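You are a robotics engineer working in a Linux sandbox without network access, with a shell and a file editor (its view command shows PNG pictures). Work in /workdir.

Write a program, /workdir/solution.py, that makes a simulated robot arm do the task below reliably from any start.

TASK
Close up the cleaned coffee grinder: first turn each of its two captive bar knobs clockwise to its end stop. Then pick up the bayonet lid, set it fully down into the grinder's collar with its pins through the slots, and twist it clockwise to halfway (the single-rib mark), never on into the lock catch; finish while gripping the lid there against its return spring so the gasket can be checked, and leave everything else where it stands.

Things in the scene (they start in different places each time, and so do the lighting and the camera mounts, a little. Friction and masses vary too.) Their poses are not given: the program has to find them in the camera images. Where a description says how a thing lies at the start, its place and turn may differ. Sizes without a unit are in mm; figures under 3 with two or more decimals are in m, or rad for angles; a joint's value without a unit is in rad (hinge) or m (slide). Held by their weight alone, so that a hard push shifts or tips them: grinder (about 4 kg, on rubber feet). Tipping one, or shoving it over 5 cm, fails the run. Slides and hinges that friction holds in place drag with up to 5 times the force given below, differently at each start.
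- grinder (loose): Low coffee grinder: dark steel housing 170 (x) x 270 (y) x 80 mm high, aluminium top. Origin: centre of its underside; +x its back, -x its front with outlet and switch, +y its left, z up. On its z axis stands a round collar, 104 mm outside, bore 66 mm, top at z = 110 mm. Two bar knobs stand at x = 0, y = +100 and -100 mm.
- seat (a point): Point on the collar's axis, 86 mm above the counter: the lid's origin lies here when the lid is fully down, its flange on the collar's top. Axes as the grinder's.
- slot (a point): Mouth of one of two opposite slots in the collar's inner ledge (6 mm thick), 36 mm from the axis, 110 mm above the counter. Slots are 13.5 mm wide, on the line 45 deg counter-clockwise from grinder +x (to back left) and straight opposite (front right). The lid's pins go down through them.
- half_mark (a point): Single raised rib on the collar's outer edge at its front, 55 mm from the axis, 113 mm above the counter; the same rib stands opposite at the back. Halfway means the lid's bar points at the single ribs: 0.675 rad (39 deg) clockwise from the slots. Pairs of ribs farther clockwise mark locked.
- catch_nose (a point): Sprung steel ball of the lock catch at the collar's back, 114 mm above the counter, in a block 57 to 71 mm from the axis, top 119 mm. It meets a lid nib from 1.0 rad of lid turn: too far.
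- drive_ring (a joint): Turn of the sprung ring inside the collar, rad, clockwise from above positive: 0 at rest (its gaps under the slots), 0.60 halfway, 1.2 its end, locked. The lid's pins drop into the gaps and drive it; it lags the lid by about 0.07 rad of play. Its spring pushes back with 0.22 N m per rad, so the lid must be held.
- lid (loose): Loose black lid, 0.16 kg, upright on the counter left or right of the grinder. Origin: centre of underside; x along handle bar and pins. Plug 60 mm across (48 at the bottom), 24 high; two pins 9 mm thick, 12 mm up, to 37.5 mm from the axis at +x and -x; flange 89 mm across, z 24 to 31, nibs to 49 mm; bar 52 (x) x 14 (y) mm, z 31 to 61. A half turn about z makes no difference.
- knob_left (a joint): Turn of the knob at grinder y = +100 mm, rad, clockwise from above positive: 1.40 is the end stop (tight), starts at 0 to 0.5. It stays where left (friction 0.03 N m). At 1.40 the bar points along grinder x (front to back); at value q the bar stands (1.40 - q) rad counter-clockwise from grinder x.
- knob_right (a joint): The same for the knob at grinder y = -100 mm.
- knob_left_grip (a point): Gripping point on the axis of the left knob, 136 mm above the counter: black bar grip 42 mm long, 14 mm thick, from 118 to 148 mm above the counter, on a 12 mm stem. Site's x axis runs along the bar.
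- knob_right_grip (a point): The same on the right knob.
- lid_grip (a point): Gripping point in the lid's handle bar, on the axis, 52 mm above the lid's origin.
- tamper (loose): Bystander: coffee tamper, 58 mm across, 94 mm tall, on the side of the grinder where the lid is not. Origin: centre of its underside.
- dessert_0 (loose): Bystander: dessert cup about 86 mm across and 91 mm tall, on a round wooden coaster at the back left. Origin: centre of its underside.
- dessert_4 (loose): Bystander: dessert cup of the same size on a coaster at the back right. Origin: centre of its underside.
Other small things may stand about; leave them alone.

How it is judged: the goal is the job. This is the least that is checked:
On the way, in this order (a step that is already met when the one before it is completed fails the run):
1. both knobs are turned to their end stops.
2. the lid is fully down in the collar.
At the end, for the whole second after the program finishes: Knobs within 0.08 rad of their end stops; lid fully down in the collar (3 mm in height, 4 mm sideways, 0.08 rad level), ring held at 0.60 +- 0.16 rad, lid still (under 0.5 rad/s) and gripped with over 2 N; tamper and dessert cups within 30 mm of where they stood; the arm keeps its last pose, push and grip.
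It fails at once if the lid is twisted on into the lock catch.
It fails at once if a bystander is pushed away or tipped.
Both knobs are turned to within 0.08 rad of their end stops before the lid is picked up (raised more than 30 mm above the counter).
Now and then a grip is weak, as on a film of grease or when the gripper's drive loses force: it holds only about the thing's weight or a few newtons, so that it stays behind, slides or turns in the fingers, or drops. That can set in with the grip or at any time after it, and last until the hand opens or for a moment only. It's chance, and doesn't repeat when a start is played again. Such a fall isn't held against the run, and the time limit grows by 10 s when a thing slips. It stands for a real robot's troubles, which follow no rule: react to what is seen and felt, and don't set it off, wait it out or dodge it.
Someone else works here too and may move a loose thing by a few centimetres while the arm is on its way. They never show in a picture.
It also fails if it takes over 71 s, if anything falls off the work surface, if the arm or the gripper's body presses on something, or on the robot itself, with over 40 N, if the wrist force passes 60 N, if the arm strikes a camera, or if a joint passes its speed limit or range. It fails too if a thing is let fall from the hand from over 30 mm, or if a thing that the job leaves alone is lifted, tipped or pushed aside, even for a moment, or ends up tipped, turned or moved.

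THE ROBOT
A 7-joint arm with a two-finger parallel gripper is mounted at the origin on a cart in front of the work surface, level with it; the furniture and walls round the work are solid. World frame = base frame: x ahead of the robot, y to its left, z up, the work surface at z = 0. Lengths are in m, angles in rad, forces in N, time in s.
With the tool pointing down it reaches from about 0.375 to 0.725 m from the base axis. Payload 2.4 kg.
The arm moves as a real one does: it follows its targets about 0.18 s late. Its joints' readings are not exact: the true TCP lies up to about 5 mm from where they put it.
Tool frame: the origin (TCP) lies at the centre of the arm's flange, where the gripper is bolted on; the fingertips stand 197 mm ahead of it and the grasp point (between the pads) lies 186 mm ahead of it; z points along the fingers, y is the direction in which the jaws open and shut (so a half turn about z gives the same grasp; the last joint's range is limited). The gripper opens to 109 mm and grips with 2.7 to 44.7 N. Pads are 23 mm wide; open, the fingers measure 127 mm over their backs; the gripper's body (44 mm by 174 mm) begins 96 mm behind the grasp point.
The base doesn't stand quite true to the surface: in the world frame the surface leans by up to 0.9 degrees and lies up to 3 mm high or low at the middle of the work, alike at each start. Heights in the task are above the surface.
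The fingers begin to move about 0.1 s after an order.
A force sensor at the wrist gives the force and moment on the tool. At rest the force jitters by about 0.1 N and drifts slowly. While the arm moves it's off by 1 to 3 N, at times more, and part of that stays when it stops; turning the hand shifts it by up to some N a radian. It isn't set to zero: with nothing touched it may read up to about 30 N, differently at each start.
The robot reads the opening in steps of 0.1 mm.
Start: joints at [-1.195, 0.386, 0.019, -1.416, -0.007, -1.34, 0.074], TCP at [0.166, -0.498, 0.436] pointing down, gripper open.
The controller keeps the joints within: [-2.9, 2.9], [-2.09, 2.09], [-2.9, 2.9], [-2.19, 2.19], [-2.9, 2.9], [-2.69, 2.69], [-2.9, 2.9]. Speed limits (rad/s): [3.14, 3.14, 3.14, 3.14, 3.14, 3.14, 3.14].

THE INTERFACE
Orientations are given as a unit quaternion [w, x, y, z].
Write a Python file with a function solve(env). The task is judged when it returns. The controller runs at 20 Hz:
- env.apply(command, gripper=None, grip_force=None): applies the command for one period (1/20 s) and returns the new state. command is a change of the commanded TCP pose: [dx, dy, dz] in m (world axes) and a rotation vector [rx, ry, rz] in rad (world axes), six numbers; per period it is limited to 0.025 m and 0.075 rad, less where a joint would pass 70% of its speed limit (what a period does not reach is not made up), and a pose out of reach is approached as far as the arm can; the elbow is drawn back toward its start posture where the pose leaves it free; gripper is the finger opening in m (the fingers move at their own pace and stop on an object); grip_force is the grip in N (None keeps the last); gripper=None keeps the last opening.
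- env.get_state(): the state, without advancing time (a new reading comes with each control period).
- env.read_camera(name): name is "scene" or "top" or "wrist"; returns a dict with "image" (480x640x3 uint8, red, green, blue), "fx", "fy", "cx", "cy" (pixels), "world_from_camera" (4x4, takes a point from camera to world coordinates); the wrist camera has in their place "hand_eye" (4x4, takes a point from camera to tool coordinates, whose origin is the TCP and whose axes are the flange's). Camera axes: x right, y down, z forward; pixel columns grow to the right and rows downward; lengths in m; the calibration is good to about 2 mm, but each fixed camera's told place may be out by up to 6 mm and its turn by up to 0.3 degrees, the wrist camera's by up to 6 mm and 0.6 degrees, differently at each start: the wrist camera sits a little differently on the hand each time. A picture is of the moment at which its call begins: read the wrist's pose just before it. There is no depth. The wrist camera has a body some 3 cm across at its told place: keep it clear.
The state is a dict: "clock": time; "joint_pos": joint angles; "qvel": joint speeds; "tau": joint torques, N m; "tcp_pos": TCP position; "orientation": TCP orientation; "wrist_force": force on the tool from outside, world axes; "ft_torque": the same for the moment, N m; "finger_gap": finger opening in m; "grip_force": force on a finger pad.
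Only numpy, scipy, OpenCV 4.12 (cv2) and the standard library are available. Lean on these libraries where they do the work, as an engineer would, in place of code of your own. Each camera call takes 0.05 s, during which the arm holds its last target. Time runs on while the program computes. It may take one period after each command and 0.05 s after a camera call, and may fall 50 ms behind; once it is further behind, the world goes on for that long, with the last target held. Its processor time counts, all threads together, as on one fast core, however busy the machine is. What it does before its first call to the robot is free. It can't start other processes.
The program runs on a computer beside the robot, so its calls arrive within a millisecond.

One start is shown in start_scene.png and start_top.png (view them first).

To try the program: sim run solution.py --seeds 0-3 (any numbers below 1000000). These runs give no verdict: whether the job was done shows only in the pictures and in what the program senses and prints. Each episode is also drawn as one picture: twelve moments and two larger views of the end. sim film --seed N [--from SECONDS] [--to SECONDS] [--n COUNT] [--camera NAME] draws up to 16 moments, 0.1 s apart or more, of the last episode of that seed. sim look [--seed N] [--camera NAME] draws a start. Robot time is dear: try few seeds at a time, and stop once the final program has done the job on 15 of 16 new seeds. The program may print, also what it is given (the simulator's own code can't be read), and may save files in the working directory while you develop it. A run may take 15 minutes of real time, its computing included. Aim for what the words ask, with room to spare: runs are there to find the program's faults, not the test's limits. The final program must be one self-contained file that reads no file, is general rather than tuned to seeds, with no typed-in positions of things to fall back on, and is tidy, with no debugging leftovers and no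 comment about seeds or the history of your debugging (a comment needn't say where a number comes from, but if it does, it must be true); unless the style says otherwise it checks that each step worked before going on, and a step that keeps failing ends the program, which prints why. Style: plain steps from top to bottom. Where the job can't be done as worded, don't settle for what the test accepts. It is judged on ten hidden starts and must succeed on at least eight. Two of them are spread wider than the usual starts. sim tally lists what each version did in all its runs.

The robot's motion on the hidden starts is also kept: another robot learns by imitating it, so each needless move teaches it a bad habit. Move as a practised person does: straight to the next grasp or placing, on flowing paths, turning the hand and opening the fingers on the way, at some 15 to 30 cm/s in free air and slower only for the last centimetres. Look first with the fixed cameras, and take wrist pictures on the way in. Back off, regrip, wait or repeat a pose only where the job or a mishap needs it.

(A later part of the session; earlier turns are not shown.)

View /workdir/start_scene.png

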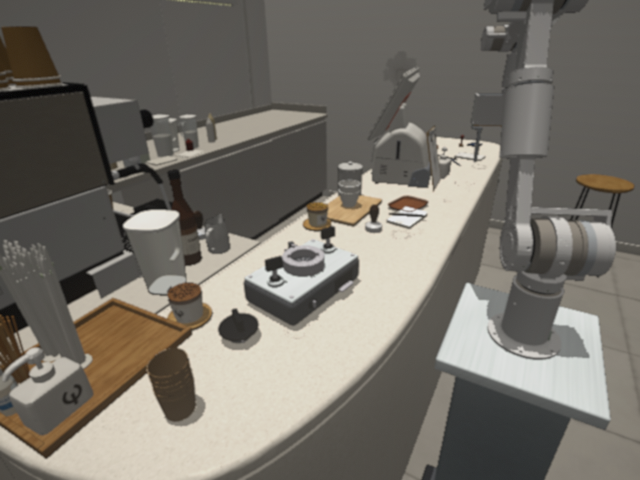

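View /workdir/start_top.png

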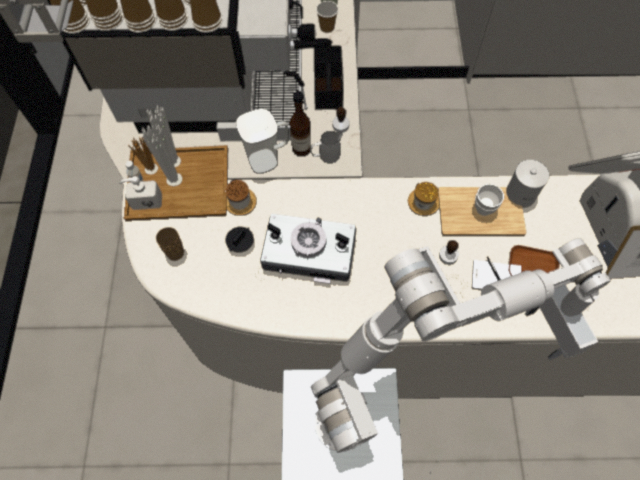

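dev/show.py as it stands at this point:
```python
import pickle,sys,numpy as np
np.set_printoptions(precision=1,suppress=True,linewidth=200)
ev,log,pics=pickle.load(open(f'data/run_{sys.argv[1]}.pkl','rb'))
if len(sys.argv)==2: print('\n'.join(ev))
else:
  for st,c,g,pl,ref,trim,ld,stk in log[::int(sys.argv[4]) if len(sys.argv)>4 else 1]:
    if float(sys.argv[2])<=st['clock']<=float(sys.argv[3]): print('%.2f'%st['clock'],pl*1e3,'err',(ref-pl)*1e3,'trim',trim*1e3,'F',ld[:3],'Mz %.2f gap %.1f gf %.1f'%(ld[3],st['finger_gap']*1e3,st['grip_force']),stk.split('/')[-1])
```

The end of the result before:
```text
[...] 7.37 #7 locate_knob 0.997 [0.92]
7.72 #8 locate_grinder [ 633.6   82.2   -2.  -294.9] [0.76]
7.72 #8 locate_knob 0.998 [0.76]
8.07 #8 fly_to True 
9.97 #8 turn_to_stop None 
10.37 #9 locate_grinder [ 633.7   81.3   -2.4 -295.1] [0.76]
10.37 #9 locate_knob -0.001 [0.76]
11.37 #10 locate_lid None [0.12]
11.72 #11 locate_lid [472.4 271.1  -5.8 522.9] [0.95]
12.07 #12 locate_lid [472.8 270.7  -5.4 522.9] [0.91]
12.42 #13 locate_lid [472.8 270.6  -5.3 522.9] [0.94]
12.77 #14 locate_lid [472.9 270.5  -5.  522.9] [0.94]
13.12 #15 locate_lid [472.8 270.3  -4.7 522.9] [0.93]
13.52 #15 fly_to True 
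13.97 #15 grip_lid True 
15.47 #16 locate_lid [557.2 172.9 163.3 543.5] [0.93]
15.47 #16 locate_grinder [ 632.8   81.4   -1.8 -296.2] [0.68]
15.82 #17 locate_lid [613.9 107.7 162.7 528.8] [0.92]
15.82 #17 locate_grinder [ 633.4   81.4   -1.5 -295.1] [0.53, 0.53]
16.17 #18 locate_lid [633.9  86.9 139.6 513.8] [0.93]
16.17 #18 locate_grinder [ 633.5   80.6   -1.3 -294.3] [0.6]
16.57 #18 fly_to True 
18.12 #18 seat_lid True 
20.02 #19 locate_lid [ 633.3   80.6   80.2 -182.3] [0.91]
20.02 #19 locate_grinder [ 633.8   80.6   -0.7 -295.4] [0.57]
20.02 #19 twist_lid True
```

View /workdir/pics/film_11_0.png

```bash
cd /workdir; python3 dev/show.py 0 2.8 7.4 2;  python3 dev/show.py 0 13.2 15.4 2; python3 dev/show.py 0 16 21 2
```

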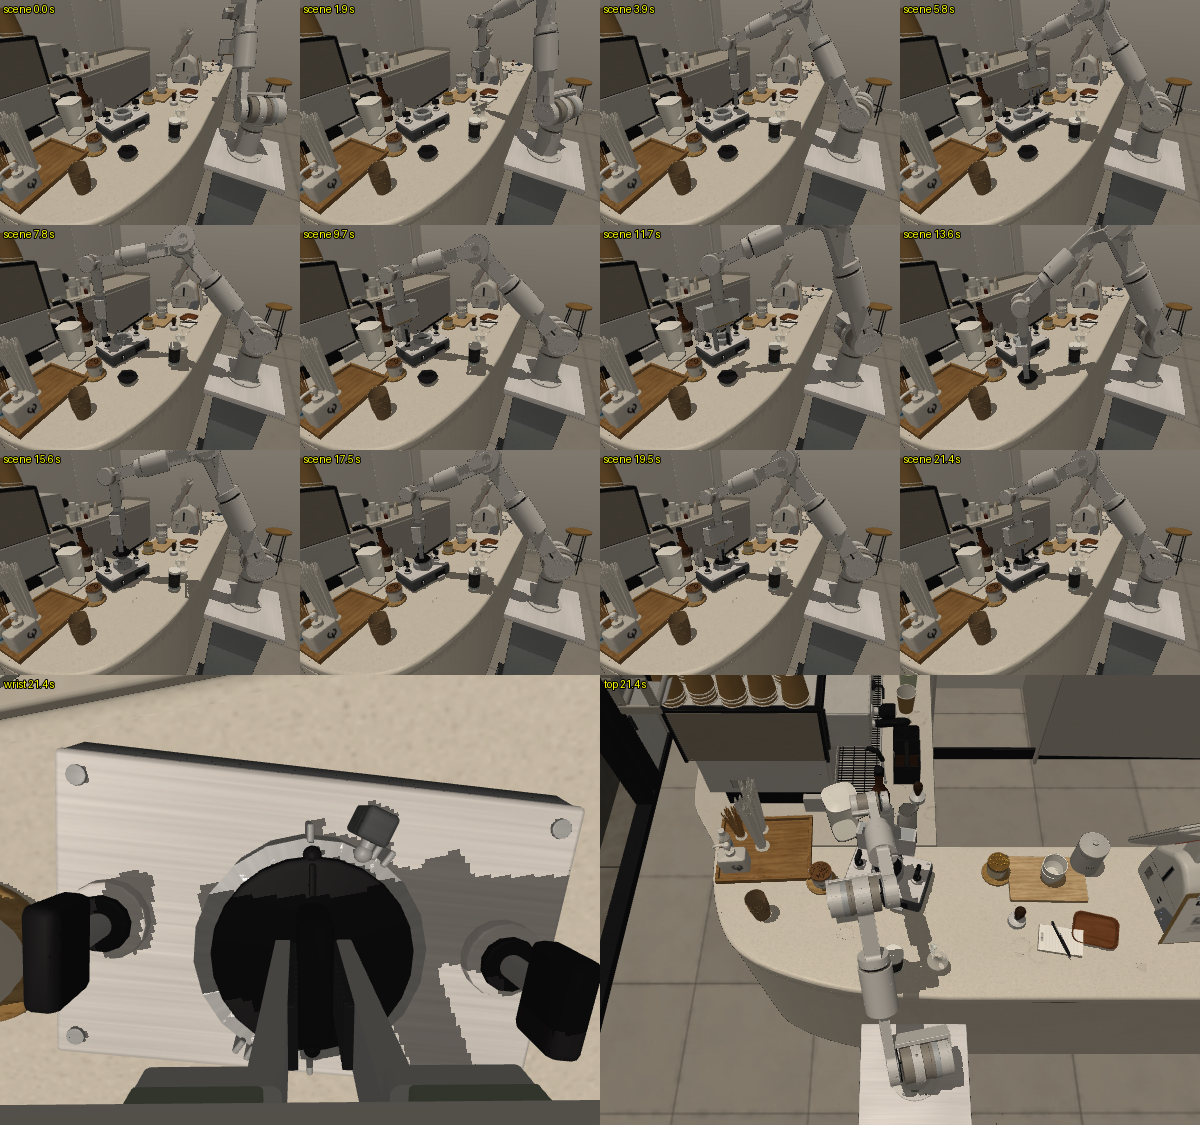

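```text
2.87 [581.8 -50.  198.9 766.2] err [18.3 31.  -4.7 83.7] trim [-0.1 -0.5 -0.1  0. ] F [ -3.4   0.  -19.5] Mz 0.03 gap 56.0 gf 0.0 fly_to
3.02 [594.3 -21.6 197.1 840.5] err [ 6.2  7.4 -4.3  4.2] trim [-0.1 -0.5 -0.1  0. ] F [ -4.5  -0.6 -18.9] Mz 0.04 gap 56.0 gf 0.0 fly_to
3.12 [596.8 -19.5 195.6 842. ] err [  4.8   5.3  -9.9 -48. ] trim [-0.1 -0.5 -0.1  0. ] F [ -3.5   0.2 -20.2] Mz 0.04 gap 56.0 gf 0.0 fly_to
3.22 [597.4 -18.8 191.1 813.8] err [  5.6   4.5 -16.4 -81.6] trim [-0.1 -0.5 -0.1  0. ] F [ -4.9  -0.3 -19. ] Mz 0.04 gap 56.0 gf 0.0 fly_to
3.37 [602.2 -17.1 180.9 749.2] err [  2.1   2.7 -23.8 -80. ] trim [ 0.4  0.4 -0.1  0. ] F [ -4.4  -0.  -19.2] Mz 0.03 gap 56.0 gf 0.0 fly_to
3.47 [603.8 -16.7 169.4 703.9] err [  0.7   2.3 -26.7 -55.7] trim [ 0.4  1.1 -0.1  0. ] F [ -4.5   1.5 -19.5] Mz 0.03 gap 56.0 gf 0.0 fly_to
3.57 [604.4 -16.1 155.8 667. ] err [ -0.1   1.7 -19.2 -22.1] trim [ 0.4  1.6 -0.1  0. ] F [ -4.3   0.5 -20.1] Mz 0.03 gap 56.0 gf 0.0 fly_to
3.67 [604.  -15.2 145.4 650.9] err [  0.2   0.9 -10.7  -7.7] trim [ 0.5  2.  -0.1  0. ] F [ -4.6   1.7 -20.4] Mz 0.03 gap 56.0 gf 0.0 fly_to
3.77 [603.3 -14.5 139.7 644.2] err [ 0.8  0.2 -5.1 -1.1] trim [ 0.6  2.1 -0.1  0. ] F [0.2 0.2 0.5] Mz 0.00 gap 56.0 gf 0.0 
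3.87 [602.8 -14.2 137.4 641. ] err [ 1.4 -0.1 -2.8  2. ] trim [ 0.9  2.1 -0.5  0.2] F [ 0.  -0.   0.2] Mz 0.00 gap 46.9 gf 0.0 
3.97 [602.7 -14.  136.1 640.8] err [ 1.5 -0.4 -1.5  2.3] trim [ 1.2  2.1 -1.1  0.7] F [-0.3  0.   0.1] Mz 0.02 gap 32.9 gf 0.0 
4.07 [602.6 -14.2 134.8 642.6] err [ 1.6 -0.1 -0.2  0.4] trim [ 1.6  2.  -1.3  1.2] F [-0.6 -0.3  3.2] Mz -0.00 gap 18.2 gf 2.2 
4.17 [604.  -15.9 134.8 640.9] err [ 0.2  1.5 -0.2  1.6] trim [ 1.6  2.  -1.3  1.2] F [0.3 0.6 2.8] Mz 0.07 gap 13.9 gf 29.9 turn_to_stop
4.27 [604.  -15.8 134.8 640.2] err [  0.2   1.4  -0.2 -12.4] trim [ 1.6  2.  -1.3  1.2] F [ 0.8 -0.7  2.7] Mz 0.04 gap 13.9 gf 29.9 turn_to_stop
4.37 [604.  -15.8 134.8 631.3] err [  0.2   1.5  -0.2 -49.5] trim [ 1.6  2.  -1.3  1.2] F [ 0.3 -0.5  2.8] Mz 0.08 gap 13.9 gf 29.9 turn_to_stop
4.47 [604.  -15.8 134.8 601.8] err [   0.2    1.4   -0.2 -101. ] trim [ 1.6  2.  -1.3  1.2] F [ 0.6 -0.9  2.8] Mz 0.08 gap 13.9 gf 29.9 turn_to_stop
4.57 [603.9 -15.7 134.8 544. ] err [   0.3    1.3   -0.1 -148.5] trim [ 1.6  2.  -1.3  1.2] F [ 1.  -1.2  3.1] Mz 0.08 gap 13.9 gf 29.9 turn_to_stop
4.67 [603.9 -15.6 134.8 459.6] err [   0.3    1.3   -0.1 -174. ] trim [ 1.6  2.  -1.3  1.2] F [ 0.6 -2.2  3. ] Mz 0.08 gap 13.9 gf 29.9 turn_to_stop
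4.77 [603.8 -15.5 134.7 359.8] err [   0.4    1.2   -0.1 -184.2] trim [ 1.6  2.  -1.3  1.2] F [-0.1 -2.4  3.6] Mz 0.07 gap 13.9 gf 29.9 turn_to_stop
4.87 [603.8 -15.4 134.7 255.9] err [   0.4    1.    -0.1 -190.3] trim [ 1.6  2.  -1.3  1.2] F [ 1.  -2.5  3.7] Mz 0.09 gap 13.9 gf 29.9 turn_to_stop
4.97 [603.7 -15.3 134.7 147.4] err [   0.4    0.9   -0.1 -191.8] trim [ 1.6  2.  -1.3  1.2] F [ 1.  -2.1  3.9] Mz 0.08 gap 13.9 gf 29.9 turn_to_stop
5.07 [603.7 -15.1 134.7  38.3] err [   0.5    0.7   -0.1 -192. ] trim [ 1.6  2.  -1.3  1.2] F [ 0.7 -2.8  3. ] Mz 0.08 gap 13.9 gf 29.9 turn_to_stop
5.17 [603.7 -15.  134.7 -70.2] err [   0.5    0.5   -0.1 -178.7] trim [ 1.6  2.  -1.3  1.2] F [-0.5 -3.8  3.5] Mz 0.07 gap 13.9 gf 29.9 turn_to_stop
5.27 [ 603.7  -14.9  134.7 -170.5] err [   0.5    0.3   -0.1 -142.1] trim [ 1.6  2.  -1.3  1.2] F [ 0.9 -3.3  4.3] Mz 0.07 gap 13.9 gf 29.9 turn_to_stop
5.37 [ 603.7  -14.8  134.7 -250.2] err [  0.4   0.1  -0.1 -91. ] trim [ 1.6  2.  -1.3  1.2] F [ 0.3 -2.2  4.6] Mz 0.07 gap 13.9 gf 29.9 turn_to_stop
5.47 [ 603.7  -14.7  134.7 -299.2] err [  0.4   0.1  -0.1 -46.7] trim [ 1.6  2.  -1.3  1.2] F [ 0.2 -2.2  4.4] Mz 0.20 gap 13.9 gf 29.9 turn_to_stop
5.57 [ 603.7  -14.8  134.7 -316.2] err [  0.5   0.   -0.1 -29.5] trim [ 1.6  2.  -1.3  1.2] F [ 0.3 -2.9  4.7] Mz 0.72 gap 14.0 gf 30.2 
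5.67 [ 604.   -13.8  134.4 -350.8] err [ 0.2 -1.   0.3  5.2] trim [ 1.6  2.  -1.3  1.2] F [ 1.1 -1.8  1.2] Mz -0.04 gap 17.2 gf 0.2 
5.77 [ 604.6  -10.5  133.9 -347.3] err [-0.4 -4.2  0.7  1.6] trim [ 1.6  2.  -1.3  1.2] F [ 0.7 -0.4  0.3] Mz 0.01 gap 30.0 gf 0.0 
5.87 [ 604.5   -8.9  133.8 -342.4] err [-0.3 -5.9  0.8 -3.2] trim [ 1.6  2.  -1.3  1.2] F [ 0.5 -0.   0.3] Mz 0.00 gap 44.4 gf 0.0 
6.02 [ 604.4  -11.1  133.9 -343.2] err [-0.3 -3.7  3.  -2.4] trim [ 1.6  1.4 -1.2  0.8] F [0.3 0.1 0.4] Mz 0.00 gap 55.4 gf 0.0 fly_to
6.12 [ 604.   -12.4  133.9 -344.6] err [ 0.2 -2.3 15.7 -1.1] trim [ 1.5  0.6 -1.1  0.3] F [ 0.3  0.  -0.5] Mz 0.01 gap 55.9 gf 0.0 fly_to
6.22 [ 602.8  -13.9  140.3 -345.8] err [ 1.7  0.1 26.2  5.9] trim [ 1.7  0.2 -1.1  0.2] F [ 0.1 -1.6  0. ] Mz -0.01 gap 56.0 gf 0.0 fly_to
6.32 [ 603.4  -14.8  154.5 -344.5] err [ 2.6  5.9 27.5 35.6] trim [ 2.   0.  -1.1  0.2] F [-0.6 -1.1  0.9] Mz 0.00 gap 56.0 gf 0.0 fly_to
6.42 [ 604.9  -14.1  169.8 -332.1] err [ 4.4 15.7 20.3 89.3] trim [ 2.1  0.  -1.1  0.2] F [-0.9 -0.  -0.1] Mz 0.00 gap 56.0 gf 0.0 fly_to
6.52 [ 607.5   -9.9  181.5 -290.6] err [  6.5  26.8  10.2 144.8] trim [ 2.1  0.  -1.1  0.2] F [-1.1 -1.6  0.1] Mz -0.01 gap 56.0 gf 0.0 fly_to
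6.62 [ 611.2    1.7  188.1 -216.6] err [  8.2  32.7   3.6 180.3] trim [ 2.1  0.  -1.1  0.2] F [-0.2 -0.2  0.3] Mz -0.00 gap 56.0 gf 0.0 fly_to
6.72 [ 616.3   16.8  192.4 -121.5] err [  8.5  35.   -0.7 195.3] trim [ 2.1  0.  -1.1  0.2] F [ 1.  -1.3  1.5] Mz 0.01 gap 56.0 gf 0.0 fly_to
6.82 [621.5  33.6 193.4 -16.7] err [  8.7  35.7  -1.7 200.4] trim [ 2.1  0.  -1.1  0.2] F [ 0.6 -0.9 -0. ] Mz 0.01 gap 56.0 gf 0.0 fly_to
6.92 [626.9  51.1 193.7  91.9] err [  8.8  35.7  -2.1 201.8] trim [ 2.1  0.  -1.1  0.2] F [-1.2 -0.2  1.2] Mz -0.01 gap 56.0 gf 0.0 fly_to
7.07 [635.1  78.2 193.7 256. ] err [  6.6  28.2  -2.1 160.8] trim [ 2.1  0.  -1.1  0.2] F [-0.2 -0.5  0.7] Mz 0.02 gap 56.0 gf 0.0 fly_to
7.17 [639.3  93.3 194.  343.9] err [  9.1  35.1  -2.3 194.1] trim [ 2.1  0.  -1.1  0.2] F [0.4 0.8 2. ] Mz -0.01 gap 56.0 gf 0.0 fly_to
7.27 [645.3 108.1 194.1 444.1] err [  9.2  40.   -2.4 175.6] trim [ 2.1  0.  -1.1  0.2] F [-0.8  0.6 -0. ] Mz -0.01 gap 56.0 gf 0.0 fly_to
13.22 [473.3 270.4 110.5 522. ] err [ -0.5   0.1 -30.5   0.9] trim [ 1.2  1.  -1.4  0.9] F [-0.1 -0.2  0.7] Mz -0.01 gap 56.0 gf 0.0 fly_to
13.32 [473.7 270.5  94.7 522.7] err [ -0.9  -0.1 -33.3   0.2] trim [ 1.   1.  -1.4  1. ] F [ 0.5 -0.4  0. ] Mz 0.01 gap 56.0 gf 0.0 fly_to
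13.42 [473.3 270.4  77.1 523. ] err [ -0.5  -0.  -25.1  -0.2] trim [ 0.8  1.  -1.4  1.1] F [ 0.6  0.9 -0.2] Mz 0.00 gap 56.0 gf 0.0 fly_to
13.52 [473.  270.1  63.4 523.3] err [ -0.2   0.2 -15.5  -0.4] trim [ 0.7  1.  -1.4  1. ] F [-0.4  1.2 -0.3] Mz -0.00 gap 56.0 gf 0.0 fly_to
13.62 [472.8 269.8  54.7 523.3] err [-0.   0.5 -7.4 -0.5] trim [ 0.7  1.1 -1.4  0.9] F [ 0.1 -0.4 -0.8] Mz 0.00 gap 56.0 gf 0.0 grip_lid
13.72 [472.5 269.9  50.3 522.8] err [ 0.3  0.4 -3.1  0.1] trim [ 0.7  1.2 -1.4  0.8] F [ 0.  -0.1  0.2] Mz -0.00 gap 46.9 gf 0.0 grip_lid
13.82 [472.4 270.1  48.5 522.5] err [ 0.4  0.2 -1.3  0.4] trim [ 0.8  1.3 -2.   0.8] F [ 0.2 -0.3  0.3] Mz 0.00 gap 32.9 gf 0.0 grip_lid
13.92 [472.2 270.1  47.5 522.3] err [ 0.6  0.2 -0.2  0.5] trim [ 0.9  1.3 -2.2  0.9] F [-0.3 -0.  -0. ] Mz 0.00 gap 18.2 gf 0.0 grip_lid
14.02 [472.1 270.   47.2 522.3] err [0.7 0.3 0.2 0.5] trim [ 0.9  1.3 -2.2  0.9] F [-0.2  0.   5.5] Mz 0.01 gap 13.9 gf 35.0 fly_to
14.12 [472.1 270.   47.2 522.3] err [0.7 0.3 3.8 0.6] trim [ 1.1  1.4 -2.2  1.1] F [ 0.1 -0.1  5.2] Mz -0.00 gap 13.9 gf 35.0 fly_to
14.22 [471.9 270.1  47.4 522. ] err [ 0.9  0.2 14.9  0.8] trim [ 1.2  1.5 -2.2  1.2] F [ 0.7  0.6 -2.1] Mz 0.00 gap 13.9 gf 35.0 fly_to
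14.32 [469.8 269.1  52.3 522.4] err [ 3.   1.2 29.9  0.4] trim [ 1.6  1.6 -2.2  1.4] F [-0.4  0.2 -2.2] Mz -0.00 gap 13.9 gf 35.0 fly_to
14.42 [470.8 269.4  67.  522.5] err [ 2.   0.8 41.   0.4] trim [ 2.3  1.9 -2.2  1.5] F [ 0.5 -0.1 -2.4] Mz -0.00 gap 13.9 gf 35.0 fly_to
14.52 [472.7 270.6  88.1 522.6] err [ 0.1 -0.3 46.9  0.2] trim [ 2.7  2.  -2.2  1.6] F [ 0.6  1.1 -1.3] Mz -0.00 gap 13.9 gf 35.0 fly_to
14.62 [473.5 270.9 113.  522.7] err [-0.2 -1.2 49.   0. ] trim [ 2.6  1.9 -2.2  1.6] F [-0.1 -0.5 -1.8] Mz -0.01 gap 13.9 gf 35.0 fly_to
14.72 [474.1 271.  139.2 523.2] err [ 2.9 -5.7 47.4 -1.2] trim [ 2.4  1.7 -2.2  1.6] F [-0.2 -0.7 -1.5] Mz -0.00 gap 13.9 gf 35.0 fly_to
14.82 [476.1 269.  164.8 524.1] err [ 10.  -14.5  39.6  -3.9] trim [ 2.3  1.6 -2.2  1.6] F [-0.9  1.  -0.4] Mz -0.00 gap 13.9 gf 35.0 fly_to
14.92 [481.6 262.1 186.2 524.3] err [ 19.1 -24.7  27.2  -7.1] trim [ 2.3  1.6 -2.2  1.6] F [-0.6 -0.4 -1.8] Mz -0.01 gap 13.9 gf 35.0 fly_to
15.02 [491.4 250.1 200.7 523.8] err [ 26.4 -33.1  14.8 -10.1] trim [ 2.3  1.6 -2.2  1.6] F [-1.1 -0.5 -2.6] Mz -0.00 gap 13.9 gf 35.0 fly_to
15.12 [506.3 232.9 210.2 520.5] err [ 28.9 -36.5   5.3 -10.3] trim [ 2.3  1.6 -2.2  1.6] F [-0.1  0.7 -0.5] Mz -0.00 gap 13.9 gf 35.0 fly_to
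15.22 [522.6 213.2 213.5 516.3] err [ 30.1 -37.4   2.1  -9.7] trim [ 2.3  1.6 -2.2  1.6] F [ 0.3  0.2 -1.9] Mz 0.01 gap 13.9 gf 35.0 fly_to
15.32 [539.7 193.  214.5 512.4] err [ 30.4 -37.7   1.1  -9.3] trim [ 2.3  1.6 -2.2  1.6] F [-0.8 -0.1 -2.2] Mz 0.00 gap 13.9 gf 35.0 fly_to
16.02 [631.1  83.6 203.3 486.1] err [  1.8  -2.5 -22.2   3.7] trim [ 2.3  1.6 -2.2  1.6] F [-0.7  1.  -0.9] Mz 0.00 gap 13.9 gf 35.0 fly_to
16.12 [633.6  86.7 191.2 496.3] err [ -0.6  -5.5 -21.3  -6.2] trim [ 2.1  1.2 -2.2  1.2] F [ 1.  -1.  -0.9] Mz 0.00 gap 13.9 gf 35.0 fly_to
16.27 [632.8  85.  174.  495.2] err [  0.3  -3.9 -12.   -4.8] trim [ 2.  -0.1 -2.2 -0.4] F [ 0.3 -0.4 -1.6] Mz 0.00 gap 13.9 gf 35.0 fly_to
16.37 [633.   82.7 166.6 492.7] err [ 0.1 -1.9 -6.4 -2. ] trim [ 2.  -0.9 -2.2 -1.5] F [ 0.1 -0.8 -1.8] Mz 0.00 gap 13.9 gf 35.0 fly_to
16.47 [633.2  80.4 162.  490.2] err [-0.   0.  -1.8  0.8] trim [ 2.  -1.1 -2.2 -1.9] F [-0.2 -0.1 -1.7] Mz 0.00 gap 13.9 gf 35.0 fly_to
16.57 [633.4  78.9 160.3 488.5] err [-0.3  1.4 -0.   2.6] trim [ 2.  -0.9 -2.4 -1.7] F [ 0.3  0.2 -1.6] Mz -0.00 gap 13.9 gf 35.0 fly_to
16.67 [633.6  78.3 159.7 487.7] err [-0.4  2.   0.5  3.3] trim [ 1.9 -0.4 -2.4 -1.1] F [ 0.1  0.2 -1.5] Mz -0.00 gap 13.9 gf 35.0 seat_lid
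16.77 [633.6  78.2 159.3 487.7] err [-0.4  2.1  0.   3.4] trim [ 1.8  0.1 -2.2 -0.3] F [-0.1  0.  -1.7] Mz -0.00 gap 13.9 gf 35.0 seat_lid
16.87 [633.5  78.2 158.8 487.7] err [-0.3  2.  -1.2  3.4] trim [ 1.8  0.3 -2.1  0.1] F [ 0.2 -0.  -0. ] Mz 0.00 gap 13.9 gf 35.0 seat_lid
16.97 [633.5  78.3 157.7 487.8] err [-0.3  2.  -2.7  3.3] trim [ 1.8  0.3 -2.1  0.1] F [-0.1 -0.5 -0. ] Mz -0.00 gap 13.9 gf 35.0 seat_lid
17.07 [633.4  78.3 155.7 487.9] err [-0.3  1.9 -3.6  3.1] trim [ 1.8  0.3 -2.1  0.1] F [ 0.1 -0.6  0.2] Mz 0.00 gap 13.9 gf 35.0 seat_lid
17.17 [633.4  78.3 153.  487.9] err [-0.3  2.  -4.   3.1] trim [ 1.8  0.3 -2.1  0.1] F [-0.  -0.1  0.5] Mz -0.00 gap 13.9 gf 35.0 seat_lid
17.27 [633.4  78.4 150.1 488. ] err [-0.3  1.9 -4.1  3.1] trim [ 1.8  0.3 -2.1  0.1] F [ 0.  -0.3  0.1] Mz 0.00 gap 13.9 gf 35.0 seat_lid
17.37 [633.4  78.7 147.2 488.5] err [-0.2  1.6 -4.1  2.6] trim [ 1.8  0.3 -2.1  0.1] F [ 0.  -0.3 -0.2] Mz -0.00 gap 13.9 gf 35.0 seat_lid
17.47 [633.4  79.1 144.2 489. ] err [-0.2  1.1 -4.1  2. ] trim [ 1.8  0.3 -2.1  0.1] F [ 0.2 -0.6 -0.2] Mz -0.00 gap 13.9 gf 35.0 seat_lid
17.57 [633.4  79.5 141.2 489.6] err [-0.2  0.8 -4.   1.5] trim [ 1.8  0.3 -2.1  0.1] F [-0.2  0.6 -1. ] Mz -0.00 gap 13.9 gf 35.0 seat_lid
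17.67 [633.3  79.5 138.3 489.6] err [-0.2  0.8 -3.3  1.5] trim [ 1.8  0.3 -2.1  0.1] F [-0.5 -0.1 -0.1] Mz -0.00 gap 13.9 gf 35.0 seat_lid
17.77 [633.3  79.4 135.7 489.5] err [-0.1  0.9 -2.   1.6] trim [ 1.8  0.3 -2.1  0.1] F [-0.4 -0.  -0.3] Mz 0.00 gap 13.9 gf 35.0 seat_lid
17.87 [633.3  79.3 134.  489.5] err [-0.1  0.9 -0.7  1.6] trim [ 1.8  0.3 -2.1  0.1] F [ 0.1  0.1 -0. ] Mz 0.00 gap 13.9 gf 35.0 seat_lid
17.97 [633.3  79.3 133.  489.4] err [-0.2  1.   0.3  1.7] trim [ 1.8  0.3 -2.1  0.1] F [0.  0.  0.1] Mz 0.00 gap 13.9 gf 35.0 seat_lid
18.07 [633.4  79.3 132.6 489.4] err [-0.2  1.   0.7  1.7] trim [ 1.8  0.3 -2.1  0.1] F [0.1 0.2 0.4] Mz 0.01 gap 13.9 gf 35.0 seat_lid
18.17 [633.4  79.3 132.5 489.4] err [-0.2  1.   0.8  1.3] trim [ 1.8  0.3 -2.1  0.1] F [0.2 0.1 0.1] Mz -0.00 gap 13.9 gf 35.0 twist_lid
18.27 [633.4  79.3 132.4 488.8] err [-0.2  1.   0.8 -7.4] trim [ 1.8  0.3 -2.1  0.1] F [ 0.1  0.  -0. ] Mz -0.01 gap 13.9 gf 35.0 twist_lid
18.37 [633.3  79.  132.4 483.2] err [ -0.2   1.3   0.9 -31.1] trim [ 1.8  0.3 -2.1  0.1] F [ 0.1 -0.3  0.5] Mz 0.01 gap 13.9 gf 35.0 twist_lid
18.47 [633.   78.8 132.1 464. ] err [  0.2   1.5   1.2 -63.5] trim [ 1.8  0.3 -2.1  0.1] F [ 0.3 -0.2 -0.2] Mz -0.00 gap 13.9 gf 35.0 twist_lid
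18.57 [632.6  79.  131.8 427.3] err [  0.6   1.3   1.5 -93.7] trim [ 1.8  0.3 -2.1  0.1] F [-0.5  0.7  2.5] Mz 0.03 gap 13.9 gf 35.0 twist_lid
18.67 [632.2  79.5 131.8 374.1] err [   1.     0.8    1.5 -110.5] trim [ 1.8  0.3 -2.1  0.1] F [-0.7  0.4  1.8] Mz 0.05 gap 13.9 gf 35.0 twist_lid
18.77 [632.1  79.7 131.8 311.1] err [   1.1    0.5    1.5 -117.5] trim [ 1.8  0.3 -2.1  0.1] F [-0.8  0.5  2.6] Mz 0.06 gap 13.9 gf 35.0 twist_lid
18.87 [632.1  79.8 131.8 243.8] err [   1.1    0.5    1.5 -120.2] trim [ 1.8  0.3 -2.1  0.1] F [-0.8  1.3  1.9] Mz 0.08 gap 13.9 gf 35.0 twist_lid
18.97 [632.   79.9 131.8 175. ] err [   1.1    0.4    1.5 -121.5] trim [ 1.8  0.3 -2.1  0.1] F [-0.8  1.1  1.9] Mz 0.09 gap 13.9 gf 35.0 twist_lid
19.07 [632.   80.  131.8 105.7] err [   1.2    0.3    1.5 -122.2] trim [ 1.8  0.3 -2.1  0.1] F [-1.3  0.6  2.1] Mz 0.11 gap 13.9 gf 35.0 twist_lid
19.17 [632.   80.1 131.7  36.3] err [   1.2    0.2    1.5 -120.5] trim [ 1.8  0.3 -2.1  0.1] F [-0.7  0.8  2.7] Mz 0.13 gap 13.9 gf 35.0 twist_lid
19.27 [632.   80.2 131.7 -31.5] err [   1.2    0.1    1.5 -106.7] trim [ 1.8  0.3 -2.1  0.1] F [-1.4  1.1  2.1] Mz 0.14 gap 13.9 gf 35.0 twist_lid
19.37 [632.   80.3 131.7 -91.3] err [  1.2  -0.    1.5 -78.9] trim [ 1.8  0.3 -2.1  0.1] F [-0.9  0.8  1.7] Mz 0.14 gap 13.9 gf 35.0 twist_lid
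19.47 [ 632.    80.4  131.7 -135.3] err [  1.2  -0.1   1.5 -46.1] trim [ 1.8  0.3 -2.1  0.1] F [-1.   1.   2.3] Mz 0.15 gap 13.9 gf 35.0 twist_lid
19.57 [ 632.    80.4  131.8 -162.2] err [  1.2  -0.1   1.5 -20. ] trim [ 1.8  0.3 -2.1  0.1] F [-0.5  1.2  2.2] Mz 0.15 gap 13.9 gf 35.0 twist_lid
19.67 [ 632.    80.4  131.8 -175.4] err [ 1.1 -0.1  1.5 -6.9] trim [ 1.8  0.3 -2.1  0.1] F [-1.1  1.8  1.6] Mz 0.15 gap 13.9 gf 35.0 twist_lid
19.77 [ 632.2   80.5  131.7 -179.8] err [ 1.  -0.2  1.6 -2.4] trim [ 1.8  0.3 -2.1  0.1] F [-1.7  1.5  3.6] Mz 0.15 gap 13.9 gf 35.0 twist_lid
19.87 [ 632.6   80.5  131.6 -181.7] err [ 0.6 -0.2  1.7 -0.5] trim [ 1.8  0.3 -2.1  0.1] F [-2.   1.4  5.4] Mz 0.15 gap 13.9 gf 35.0 twist_lid
19.97 [ 633.1   80.5  131.5 -182.3] err [ 0.1 -0.2  1.7  0.1] trim [ 1.8  0.3 -2.1  0.1] F [-1.6  2.   7.9] Mz 0.15 gap 13.9 gf 35.0 twist_lid
```

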